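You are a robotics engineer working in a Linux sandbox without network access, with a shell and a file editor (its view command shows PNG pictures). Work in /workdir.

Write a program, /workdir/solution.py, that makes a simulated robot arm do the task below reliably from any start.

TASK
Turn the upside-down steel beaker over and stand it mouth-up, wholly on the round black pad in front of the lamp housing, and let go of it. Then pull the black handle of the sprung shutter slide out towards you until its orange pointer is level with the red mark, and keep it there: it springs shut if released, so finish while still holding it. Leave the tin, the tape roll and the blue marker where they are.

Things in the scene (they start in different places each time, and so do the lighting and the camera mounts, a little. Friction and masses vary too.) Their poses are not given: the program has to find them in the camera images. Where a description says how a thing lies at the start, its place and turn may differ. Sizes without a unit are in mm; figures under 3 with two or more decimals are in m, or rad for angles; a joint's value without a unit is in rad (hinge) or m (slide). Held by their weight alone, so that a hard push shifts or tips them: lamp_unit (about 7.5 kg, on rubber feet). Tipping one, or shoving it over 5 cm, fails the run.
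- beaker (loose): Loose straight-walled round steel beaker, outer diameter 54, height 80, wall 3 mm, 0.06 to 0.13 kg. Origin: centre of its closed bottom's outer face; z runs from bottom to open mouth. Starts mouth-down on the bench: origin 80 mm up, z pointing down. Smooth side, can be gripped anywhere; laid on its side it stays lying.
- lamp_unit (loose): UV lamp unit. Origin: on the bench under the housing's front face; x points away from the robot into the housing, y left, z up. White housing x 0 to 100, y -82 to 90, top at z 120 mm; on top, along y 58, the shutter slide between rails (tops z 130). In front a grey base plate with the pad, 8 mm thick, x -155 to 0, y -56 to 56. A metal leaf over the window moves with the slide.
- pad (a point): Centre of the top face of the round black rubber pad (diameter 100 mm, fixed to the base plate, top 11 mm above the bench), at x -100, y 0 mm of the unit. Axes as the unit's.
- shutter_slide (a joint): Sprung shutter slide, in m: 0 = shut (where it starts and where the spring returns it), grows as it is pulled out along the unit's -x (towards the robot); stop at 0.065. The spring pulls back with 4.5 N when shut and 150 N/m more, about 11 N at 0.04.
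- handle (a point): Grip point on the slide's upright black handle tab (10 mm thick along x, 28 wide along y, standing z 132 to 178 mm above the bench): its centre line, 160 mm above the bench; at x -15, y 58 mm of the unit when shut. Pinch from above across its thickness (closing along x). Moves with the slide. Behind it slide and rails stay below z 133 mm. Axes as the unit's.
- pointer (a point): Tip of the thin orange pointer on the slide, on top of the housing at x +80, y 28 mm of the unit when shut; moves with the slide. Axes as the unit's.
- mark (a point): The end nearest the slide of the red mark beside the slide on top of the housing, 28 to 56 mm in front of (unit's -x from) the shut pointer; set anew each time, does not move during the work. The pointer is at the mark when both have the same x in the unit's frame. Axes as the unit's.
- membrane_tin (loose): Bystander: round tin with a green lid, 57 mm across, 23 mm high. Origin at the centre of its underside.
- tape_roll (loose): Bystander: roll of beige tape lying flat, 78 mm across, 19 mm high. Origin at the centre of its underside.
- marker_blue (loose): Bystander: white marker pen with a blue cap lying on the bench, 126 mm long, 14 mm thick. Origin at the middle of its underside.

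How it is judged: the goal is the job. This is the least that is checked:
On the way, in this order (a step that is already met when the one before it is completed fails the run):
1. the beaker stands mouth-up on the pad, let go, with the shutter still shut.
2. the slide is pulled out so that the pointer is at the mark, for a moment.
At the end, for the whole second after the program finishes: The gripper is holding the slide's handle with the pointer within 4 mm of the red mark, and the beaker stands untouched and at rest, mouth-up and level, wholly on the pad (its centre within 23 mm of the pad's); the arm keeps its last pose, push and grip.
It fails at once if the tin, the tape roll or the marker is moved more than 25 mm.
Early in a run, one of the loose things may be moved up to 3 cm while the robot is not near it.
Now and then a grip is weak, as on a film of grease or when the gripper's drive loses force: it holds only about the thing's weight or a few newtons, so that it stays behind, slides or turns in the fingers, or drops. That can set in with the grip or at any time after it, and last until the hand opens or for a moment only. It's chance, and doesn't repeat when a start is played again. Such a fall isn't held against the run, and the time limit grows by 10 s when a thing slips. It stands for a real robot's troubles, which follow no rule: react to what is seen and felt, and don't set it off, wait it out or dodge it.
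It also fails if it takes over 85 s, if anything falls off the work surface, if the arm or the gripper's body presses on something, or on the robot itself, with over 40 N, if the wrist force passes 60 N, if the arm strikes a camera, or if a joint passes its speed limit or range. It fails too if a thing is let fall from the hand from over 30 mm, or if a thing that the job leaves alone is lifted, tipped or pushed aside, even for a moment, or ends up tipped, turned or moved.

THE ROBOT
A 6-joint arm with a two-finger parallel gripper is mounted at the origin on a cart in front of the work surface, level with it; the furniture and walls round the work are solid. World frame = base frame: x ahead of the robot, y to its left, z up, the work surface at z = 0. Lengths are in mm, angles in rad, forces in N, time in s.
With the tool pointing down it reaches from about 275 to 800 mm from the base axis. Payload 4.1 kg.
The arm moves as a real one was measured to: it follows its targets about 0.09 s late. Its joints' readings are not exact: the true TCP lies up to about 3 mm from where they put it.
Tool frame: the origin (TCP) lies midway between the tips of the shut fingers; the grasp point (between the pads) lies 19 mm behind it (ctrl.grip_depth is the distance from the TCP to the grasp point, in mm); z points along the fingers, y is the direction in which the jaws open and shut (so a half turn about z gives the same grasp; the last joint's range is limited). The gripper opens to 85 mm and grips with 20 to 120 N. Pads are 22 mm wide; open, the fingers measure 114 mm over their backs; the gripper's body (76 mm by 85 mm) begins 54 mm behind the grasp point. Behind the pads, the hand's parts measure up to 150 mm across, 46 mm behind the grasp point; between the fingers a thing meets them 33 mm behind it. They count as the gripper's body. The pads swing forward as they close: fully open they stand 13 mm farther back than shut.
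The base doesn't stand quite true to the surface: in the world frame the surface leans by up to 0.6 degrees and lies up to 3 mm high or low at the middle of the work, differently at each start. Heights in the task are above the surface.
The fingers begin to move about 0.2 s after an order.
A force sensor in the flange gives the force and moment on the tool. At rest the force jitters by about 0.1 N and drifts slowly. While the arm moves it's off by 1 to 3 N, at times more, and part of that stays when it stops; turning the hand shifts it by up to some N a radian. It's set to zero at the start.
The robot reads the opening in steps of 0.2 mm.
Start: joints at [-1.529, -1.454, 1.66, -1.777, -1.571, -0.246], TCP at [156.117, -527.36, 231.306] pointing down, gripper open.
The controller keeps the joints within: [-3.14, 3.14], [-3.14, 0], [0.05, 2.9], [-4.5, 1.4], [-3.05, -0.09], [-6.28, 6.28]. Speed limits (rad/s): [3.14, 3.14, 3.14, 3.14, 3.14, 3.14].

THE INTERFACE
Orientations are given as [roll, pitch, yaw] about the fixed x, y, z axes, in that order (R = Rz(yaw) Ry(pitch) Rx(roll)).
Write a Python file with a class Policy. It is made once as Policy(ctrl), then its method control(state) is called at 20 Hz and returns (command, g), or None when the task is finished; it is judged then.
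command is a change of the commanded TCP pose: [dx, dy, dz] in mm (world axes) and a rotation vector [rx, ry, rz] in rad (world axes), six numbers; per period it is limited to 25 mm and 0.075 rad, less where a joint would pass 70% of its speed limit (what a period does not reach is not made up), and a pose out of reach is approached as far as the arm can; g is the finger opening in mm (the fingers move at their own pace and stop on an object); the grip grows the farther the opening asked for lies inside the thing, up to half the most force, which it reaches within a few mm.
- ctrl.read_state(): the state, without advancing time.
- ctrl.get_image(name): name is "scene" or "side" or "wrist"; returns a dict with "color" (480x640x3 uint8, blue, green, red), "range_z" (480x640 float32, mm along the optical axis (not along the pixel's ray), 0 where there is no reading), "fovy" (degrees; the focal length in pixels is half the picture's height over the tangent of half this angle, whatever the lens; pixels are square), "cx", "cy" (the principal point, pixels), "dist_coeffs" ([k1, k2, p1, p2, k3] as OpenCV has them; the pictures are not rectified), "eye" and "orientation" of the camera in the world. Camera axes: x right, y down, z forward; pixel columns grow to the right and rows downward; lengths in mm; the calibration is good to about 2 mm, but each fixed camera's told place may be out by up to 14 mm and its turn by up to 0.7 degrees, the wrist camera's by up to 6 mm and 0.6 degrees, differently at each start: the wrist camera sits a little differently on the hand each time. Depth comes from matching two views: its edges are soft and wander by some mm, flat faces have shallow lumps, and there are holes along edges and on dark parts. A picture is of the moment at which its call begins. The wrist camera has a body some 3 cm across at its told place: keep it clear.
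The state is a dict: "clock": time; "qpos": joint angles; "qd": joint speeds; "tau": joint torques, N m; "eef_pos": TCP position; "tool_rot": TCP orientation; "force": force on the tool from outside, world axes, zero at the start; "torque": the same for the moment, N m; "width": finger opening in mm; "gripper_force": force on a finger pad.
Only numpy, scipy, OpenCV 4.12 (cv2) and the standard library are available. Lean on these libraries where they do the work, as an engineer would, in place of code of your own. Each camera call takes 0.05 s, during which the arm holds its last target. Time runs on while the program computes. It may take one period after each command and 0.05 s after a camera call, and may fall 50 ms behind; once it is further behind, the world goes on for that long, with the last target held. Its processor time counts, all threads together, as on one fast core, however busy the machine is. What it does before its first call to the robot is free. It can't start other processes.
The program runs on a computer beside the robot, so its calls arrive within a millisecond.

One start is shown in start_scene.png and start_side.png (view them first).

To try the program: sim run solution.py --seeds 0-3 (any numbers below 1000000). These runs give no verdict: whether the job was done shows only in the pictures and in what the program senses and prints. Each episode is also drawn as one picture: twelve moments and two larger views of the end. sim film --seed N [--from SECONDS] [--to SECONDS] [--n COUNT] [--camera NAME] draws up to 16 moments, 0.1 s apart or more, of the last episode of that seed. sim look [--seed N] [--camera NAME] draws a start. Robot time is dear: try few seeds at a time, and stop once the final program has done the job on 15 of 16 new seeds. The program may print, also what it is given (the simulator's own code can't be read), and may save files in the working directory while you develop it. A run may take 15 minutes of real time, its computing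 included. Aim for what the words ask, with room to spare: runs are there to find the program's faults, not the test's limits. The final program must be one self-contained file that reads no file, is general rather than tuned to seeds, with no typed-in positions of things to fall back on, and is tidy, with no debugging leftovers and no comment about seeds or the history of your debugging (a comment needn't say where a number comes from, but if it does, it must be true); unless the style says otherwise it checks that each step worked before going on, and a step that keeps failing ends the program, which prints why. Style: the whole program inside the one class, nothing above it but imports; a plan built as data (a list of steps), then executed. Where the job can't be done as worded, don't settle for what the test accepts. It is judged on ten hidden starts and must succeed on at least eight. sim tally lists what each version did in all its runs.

View /workdir/start_scene.png

View /workdir/start_side.png

```bash
cd /workdir; ls -la; sim --help; sim run --help; sim look --help; sim film --help; nproc; python3 -V
```

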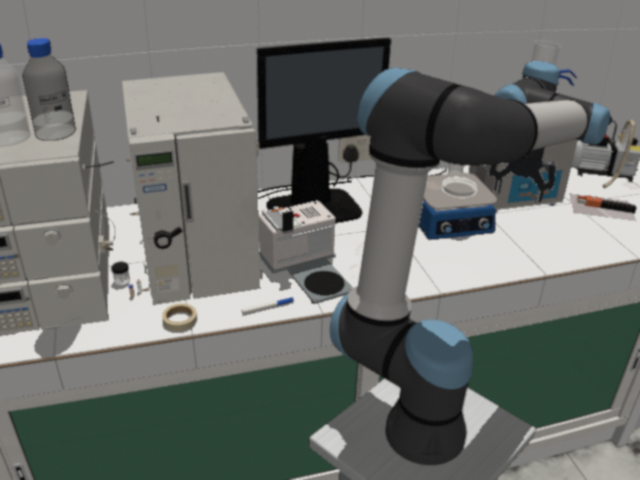

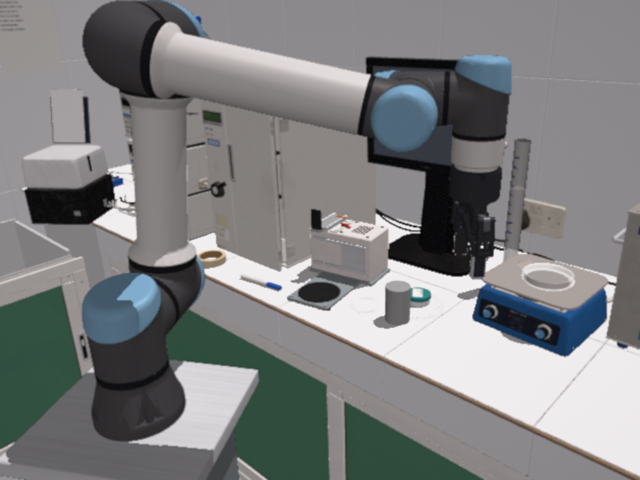

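```text
total 692
drwxr-xr-x  3 agent agent   4096 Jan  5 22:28 .
drwxr-xr-x 23 root  root    4096 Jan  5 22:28 ..
drwxr-xr-x  2 agent agent   4096 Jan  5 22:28 pics
-rw-r--r--  1 agent agent 322561 Jan  1  1970 start_scene.png
-rw-r--r--  1 agent agent 370749 Jan  1  1970 start_side.png
usage: sim [-h] {run,look,film,tally} ...

positional arguments:
  {run,look,film,tally}

options:
  -h, --help            show this help message and exit
usage: sim run [-h] [--seeds SEEDS] [--film] program

positional arguments:
  program

options:
  -h, --help     show this help message and exit
  --seeds SEEDS
  --film
usage: sim look [-h] [--seed SEED] [--camera CAMERA]

options:
  -h, --help       show this help message and exit
  --seed SEED
  --camera CAMERA
usage: sim film [-h] [--seed SEED] [--from START] [--to STOP] [--n N]
                [--camera CAMERA]

options:
  -h, --help       show this help message and exit
  --seed SEED
  --from START
  --to STOP
  --n N
  --camera CAMERA
4
Python 3.13.15
```

```bash
cd /workdir; mkdir -p d; cat > probe.py <<'E'
import numpy as np, pickle, time
class Policy:
    def __init__(s,ctrl):
        s.c=ctrl
        print([a for a in dir(ctrl) if not a.startswith('_')], ctrl.grip_depth)
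    def control(s,st):
        ims={n:s.c.get_image(n) for n in ('scene','side','wrist')}
        print(st)
        for n,i in ims.items(): print(n,{k:v for k,v in i.items() if k not in('color','range_z')})
        pickle.dump((st,ims),open('d/p_%d.pkl'%int(abs(ims['scene']['eye'][0])*1000),'wb'))
        return None
E
sim run probe.py --seeds 0-5; ls d pics
```

```text
seed 0: ran (1.45 s)
  peaks (forces smoothed over 0.04 s; joint_speed as a share of its limit): {'wrist_N': 0.02, 'joint_speed': 0.0}
  printed:
    ['MotionError', 'get_image', 'grip_depth', 'read_state'] 18.700000000000003
    {'clock': 0.0, 'qpos': array([-1.529112, -1.453512,  1.660032, -1.777296, -1.5708  , -0.246132]), 'qd': array([ 0.00075439, -0.00038564, -0.00169938, -0.00079629, -0.00188466,
           -0.00026531]), 'tau': array([-8.19903593e-02, -2.77127147e+01, -2.26964580e+01, -2.52645898e+00,
           -3.60314871e-03,  2.10475904e-03]), 'eef_pos': array([ 156.11042069, -527.34886904,  231.29665076]), 'tool_rot': array([-3.14159126e+00,  2.06091810e-05, -1.28298000e+00]), 'force': array([0., 0., 0.]), 'torque': array([-7.81701398e-05, -1.09987884e-03,  6.65328149e-04]), 'gripper_force': 0.0, 'width': 85.34}
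    scene {'fovy': 40.1937920245892, 'cx': 312.4015888888814, 'cy': 240.5248512880479, 'dist_coeffs': array([-0.13449932,  0.        ,  0.        ,  0.        ,  0.        ]), 'eye': array([-416.02096694,  744.75034214,  939.59150784]), 'orientation': array([-2.13766041,  0.02711298, -2.41613638])}
    side {'fovy': 45.56792641596165, 'cx': 324.32261015174424, 'cy': 240.4321605006574, 'dist_coeffs': array([0.0211992, 0.       , 0.       , 0.       , 0.       ]), 'eye': array([-694.60200537, -501.09880249,  623.2836673 ]), 'orientation': array([-1.97191425,  0.029968  , -1.34261352])}
    wrist {'fovy': 51.772726331462074, 'cx': 310.2814629341634, 'cy': 239.87724439403624, 'dist_coeffs': array([-0.04971164,  0.        ,  0.        ,  0.        ,  0.        ]), 'eye': array([ 186.80246171, -591.21049604,  374.40955935]), 'orientation': array([ 2.86827027e+00,  2.40938018e-04, -2.85409569e+00])}
seed 1: ran (1.45 s)
  peaks (forces smoothed over 0.04 s; joint_speed as a share of its limit): {'wrist_N': 0.02, 'joint_speed': 0.0}
  printed:
    ['MotionError', 'get_image', 'grip_depth', 'read_state'] 18.700000000000003
    {'clock': 0.0, 'qpos': array([-1.5291  , -1.453488,  1.660008, -1.777308, -1.5708  , -0.246096]), 'qd': array([-0.00019425,  0.00041977, -0.00166858,  0.0002553 ,  0.001795  ,
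            0.00114462]), 'tau': array([ 2.46549084e-01, -2.79426587e+01, -2.26592511e+01, -2.51625791e+00,
            1.57292434e-02,  4.82580252e-03]), 'eef_pos': array([ 156.11730788, -527.36039475,  231.29665703]), 'tool_rot': array([ 3.14159112e+00,  8.97078027e-06, -1.28300400e+00]), 'force': array([0., 0., 0.]), 'torque': array([0.01274822, 0.00849832, 0.00480367]), 'gripper_force': 0.0, 'width': 85.34}
    scene {'fovy': 40.1937920245892, 'cx': 312.4015888888814, 'cy': 240.5248512880479, 'dist_coeffs': array([-0.13449932,  0.        ,  0.        ,  0.        ,  0.        ]), 'eye': array([-388.85311096,  771.19534804,  933.21563493]), 'orientation': array([-2.13392500e+00,  1.47084732e-03, -2.37630257e+00])}
    side {'fovy': 45.56792641596165, 'cx': 324.32261015174424, 'cy': 240.4321605006574, 'dist_coeffs': array([0.0211992, 0.       , 0.       , 0.       , 0.       ]), 'eye': array([-671.50832404, -493.1087681 ,  655.98012476]), 'orientation': array([-2.01052116,  0.00885267, -1.34900799])}
    wrist {'fovy': 51.772726331462074, 'cx': 310.2814629341634, 'cy': 239.87724439403624, 'dist_coeffs': array([-0.04971164,  0.        ,  0.        ,  0.        ,  0.        ]), 'eye': array([ 186.7993881 , -591.21135524,  374.42259291]), 'orientation': array([ 2.86827017e+00,  2.40975441e-04, -2.85409555e+00])}
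seed 2: ran (1.45 s)
  peaks (forces smoothed over 0.04 s; joint_speed as a share of its limit): {'wrist_N': 0.02, 'joint_speed': 0.0}
  printed:
    ['MotionError', 'get_image', 'grip_depth', 'read_state'] 18.700000000000003
    {'clock': 0.0, 'qpos': array([-1.529076, -1.453488,  1.66002 , -1.777296, -1.570812, -0.246072]), 'qd': array([-0.0008052 , -0.00087787,  0.00054856,  0.0009433 ,  0.00083009,
           -0.00120695]), 'tau': array([-1.58501199e-01, -2.76728450e+01, -2.27046940e+01, -2.52881258e+00,
           -6.35691726e-03, -3.83005185e-03]), 'eef_pos': array([ 156.12637263, -527.34926491,  231.28965316]), 'tool_rot': array([ 3.14158533e+00,  3.51709395e-05, -1.28300400e+00]), 'force': array([0., 0., 0.]), 'torque': array([-0.0001957 ,  0.00185204,  0.00139661]), 'gripper_force': 0.0, 'width': 85.34}
    scene {'fovy': 40.1937920245892, 'cx': 312.4015888888814, 'cy': 240.5248512880479, 'dist_coeffs': array([-0.13449932,  0.        ,  0.        ,  0.        ,  0.        ]), 'eye': array([-425.05885859,  749.62844244,  936.53282439]), 'orientation': array([-2.1388215 ,  0.00870794, -2.38395721])}
    side {'fovy': 45.56792641596165, 'cx': 324.32261015174424, 'cy': 240.4321605006574, 'dist_coeffs': array([0.0211992, 0.       , 0.       , 0.       , 0.       ]), 'eye': array([-670.73717068, -498.03140276,  638.01526165]), 'orientation': array([-1.95845406,  0.03037114, -1.31921732])}
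    wrist {'fovy': 51.772726331462074, 'cx': 310.2814629341634, 'cy': 239.87724439403624, 'dist_coeffs': array([-0.04971164,  0.        ,  0.        ,  0.        ,  0.        ]), 'eye': array([ 186.80313088, -591.19673789,  374.43236527]), 'orientation': array([ 2.86827014e+00,  2.41039823e-04, -2.85409559e+00])}
seed 3: ran (1.45 s)
  peaks (forces smoothed over 0.04 s; joint_speed as a share of its limit): {'wrist_N': 0.02, 'joint_speed': 0.0}
  printed:
    ['MotionError', 'get_image', 'grip_depth', 'read_state'] 18.700000000000003
    {'clock': 0.0, 'qpos': array([-1.529088, -1.453488,  1.659996, -1.777296, -1.570776, -0.246096]), 'qd': array([-8.16126281e-04,  1.02514021e-03,  1.04358872e-03, -6.98815482e-05,
            4.18648744e-04, -1.11230498e-03]), 'tau': array([-3.15940893e-01, -2.78501954e+01, -2.26783254e+01, -2.51535802e+00,
           -1.69114097e-02, -7.61377576e-04]), 'eef_pos': array([ 156.13023231, -527.35921142,  231.30126113]), 'tool_rot': array([-3.14157091e+00,  3.12391349e-06, -1.28299200e+00]), 'force': array([0., 0., 0.]), 'torque': array([-0.01003597,  0.00157191,  0.00765067]), 'gripper_force': 0.0, 'width': 85.34}
    scene {'fovy': 40.1937920245892, 'cx': 312.4015888888814, 'cy': 240.5248512880479, 'dist_coeffs': array([-0.13449932,  0.        ,  0.        ,  0.        ,  0.        ]), 'eye': array([-420.51281866,  766.9090536 ,  928.34560509]), 'orientation': array([-2.11747439, -0.01161465, -2.36589411])}
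    side {'fovy': 45.56792641596165, 'cx': 324.32261015174424, 'cy': 240.4321605006574, 'dist_coeffs': array([0.0211992, 0.       , 0.       , 0.       , 0.       ]), 'eye': array([-701.55342856, -494.29602186,  625.74307864]), 'orientation': array([-1.96845398, -0.03646983, -1.30717579])}
    wrist {'fovy': 51.772726331462074, 'cx': 310.2814629341634, 'cy': 239.87724439403624, 'dist_coeffs': array([-0.04971164,  0.        ,  0.        ,  0.        ,  0.        ]), 'eye': array([ 186.80298515, -591.20464567,  374.41845103]), 'orientation': array([ 2.86827027e+00,  2.41008462e-04, -2.85409559e+00])}
seed 4: ran (1.45 s)
  peaks (forces smoothed over 0.04 s; joint_speed as a share of its limit): {'wrist_N': 0.02, 'joint_speed': 0.0}
  printed:
    ['MotionError', 'get_image', 'grip_depth', 'read_state'] 18.700000000000003
    {'clock': 0.0, 'qpos': array([-1.529088, -1.453488,  1.660008, -1.777284, -1.570788, -0.246096]), 'qd': array([ 0.00018951,  0.00051248, -0.00073574, -0.00047811, -0.00096267,
            0.00059893]), 'tau': array([ 2.00433686e-01, -2.80033351e+01, -2.26558844e+01, -2.51284254e+00,
            1.97001748e-03, -2.77406131e-03]), 'eef_pos': array([ 156.12664055, -527.35182856,  231.29425717]), 'tool_rot': array([-3.14157670e+00,  2.93242485e-05, -1.28299200e+00]), 'force': array([0., 0., 0.]), 'torque': array([ 0.0017803 , -0.00332976,  0.01558163]), 'gripper_force': 0.0, 'width': 85.34}
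    scene {'fovy': 40.1937920245892, 'cx': 312.4015888888814, 'cy': 240.5248512880479, 'dist_coeffs': array([-0.13449932,  0.        ,  0.        ,  0.        ,  0.        ]), 'eye': array([-399.98478049,  779.67049931,  961.86720875]), 'orientation': array([-2.1401399 , -0.01544039, -2.38360406])}
    side {'fovy': 45.56792641596165, 'cx': 324.32261015174424, 'cy': 240.4321605006574, 'dist_coeffs': array([0.0211992, 0.       , 0.       , 0.       , 0.       ]), 'eye': array([-684.41582786, -493.79756548,  657.4881829 ]), 'orientation': array([-1.98321376, -0.0164785 , -1.33282497])}
    wrist {'fovy': 51.772726331462074, 'cx': 310.2814629341634, 'cy': 239.87724439403624, 'dist_coeffs': array([-0.04971164,  0.        ,  0.        ,  0.        ,  0.        ]), 'eye': array([ 186.79649031, -591.21755073,  374.42387681]), 'orientation': array([ 2.86827022e+00,  2.40892562e-04, -2.85409580e+00])}
seed 5: ran (1.45 s)
  peaks (forces smoothed over 0.04 s; joint_speed as a share of its limit): {'wrist_N': 0.03, 'joint_speed': 0.0}
  printed:
    ['MotionError', 'get_image', 'grip_depth', 'read_state'] 18.700000000000003
    {'clock': 0.0, 'qpos': array([-1.529088, -1.453512,  1.660008, -1.77732 , -1.570788, -0.24612 ]), 'qd': array([-1.11578231e-04,  2.11972176e-03, -1.50029550e-03, -1.03077740e-03,
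            2.46950527e-05,  1.37015111e-05]), 'tau': array([-1.34530486e-01, -2.76186615e+01, -2.27210609e+01, -2.52724419e+00,
           -9.43609772e-03,  2.46110720e-03]), 'eef_pos': array([ 156.12698259, -527.36002458,  231.31065892]), 'tool_rot': array([-3.14159132e+00, -2.88680376e-05, -1.28296800e+00]), 'force': array([0., 0., 0.]), 'torque': array([-0.01499562, -0.00527413, -0.00127934]), 'gripper_force': 0.0, 'width': 85.34}
    scene {'fovy': 40.1937920245892, 'cx': 312.4015888888814, 'cy': 240.5248512880479, 'dist_coeffs': array([-0.13449932,  0.        ,  0.        ,  0.        ,  0.        ]), 'eye': array([-405.29209066,  774.66327796,  937.12045873]), 'orientation': array([-2.11031737,  0.01212493, -2.37717912])}
    side {'fovy': 45.56792641596165, 'cx': 324.32261015174424, 'cy': 240.4321605006574, 'dist_coeffs': array([0.0211992, 0.       , 0.       , 0.       , 0.       ]), 'eye': array([-670.23113693, -509.89686623,  633.24226643]), 'orientation': array([-1.9754177 ,  0.03270311, -1.30656843])}
    wrist {'fovy': 51.772726331462074, 'cx': 310.2814629341634, 'cy': 239.87724439403624, 'dist_coeffs': array([-0.04971164,  0.        ,  0.        ,  0.        ,  0.        ]), 'eye': array([ 186.80542055, -591.19528434,  374.42439575]), 'orientation': array([ 2.86827017e+00,  2.40961350e-04, -2.85409583e+00])}
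6 run
d:
p_388853.pkl
p_399984.pkl
p_405292.pkl
p_416020.pkl
p_420512.pkl
p_425058.pkl

pics:
```

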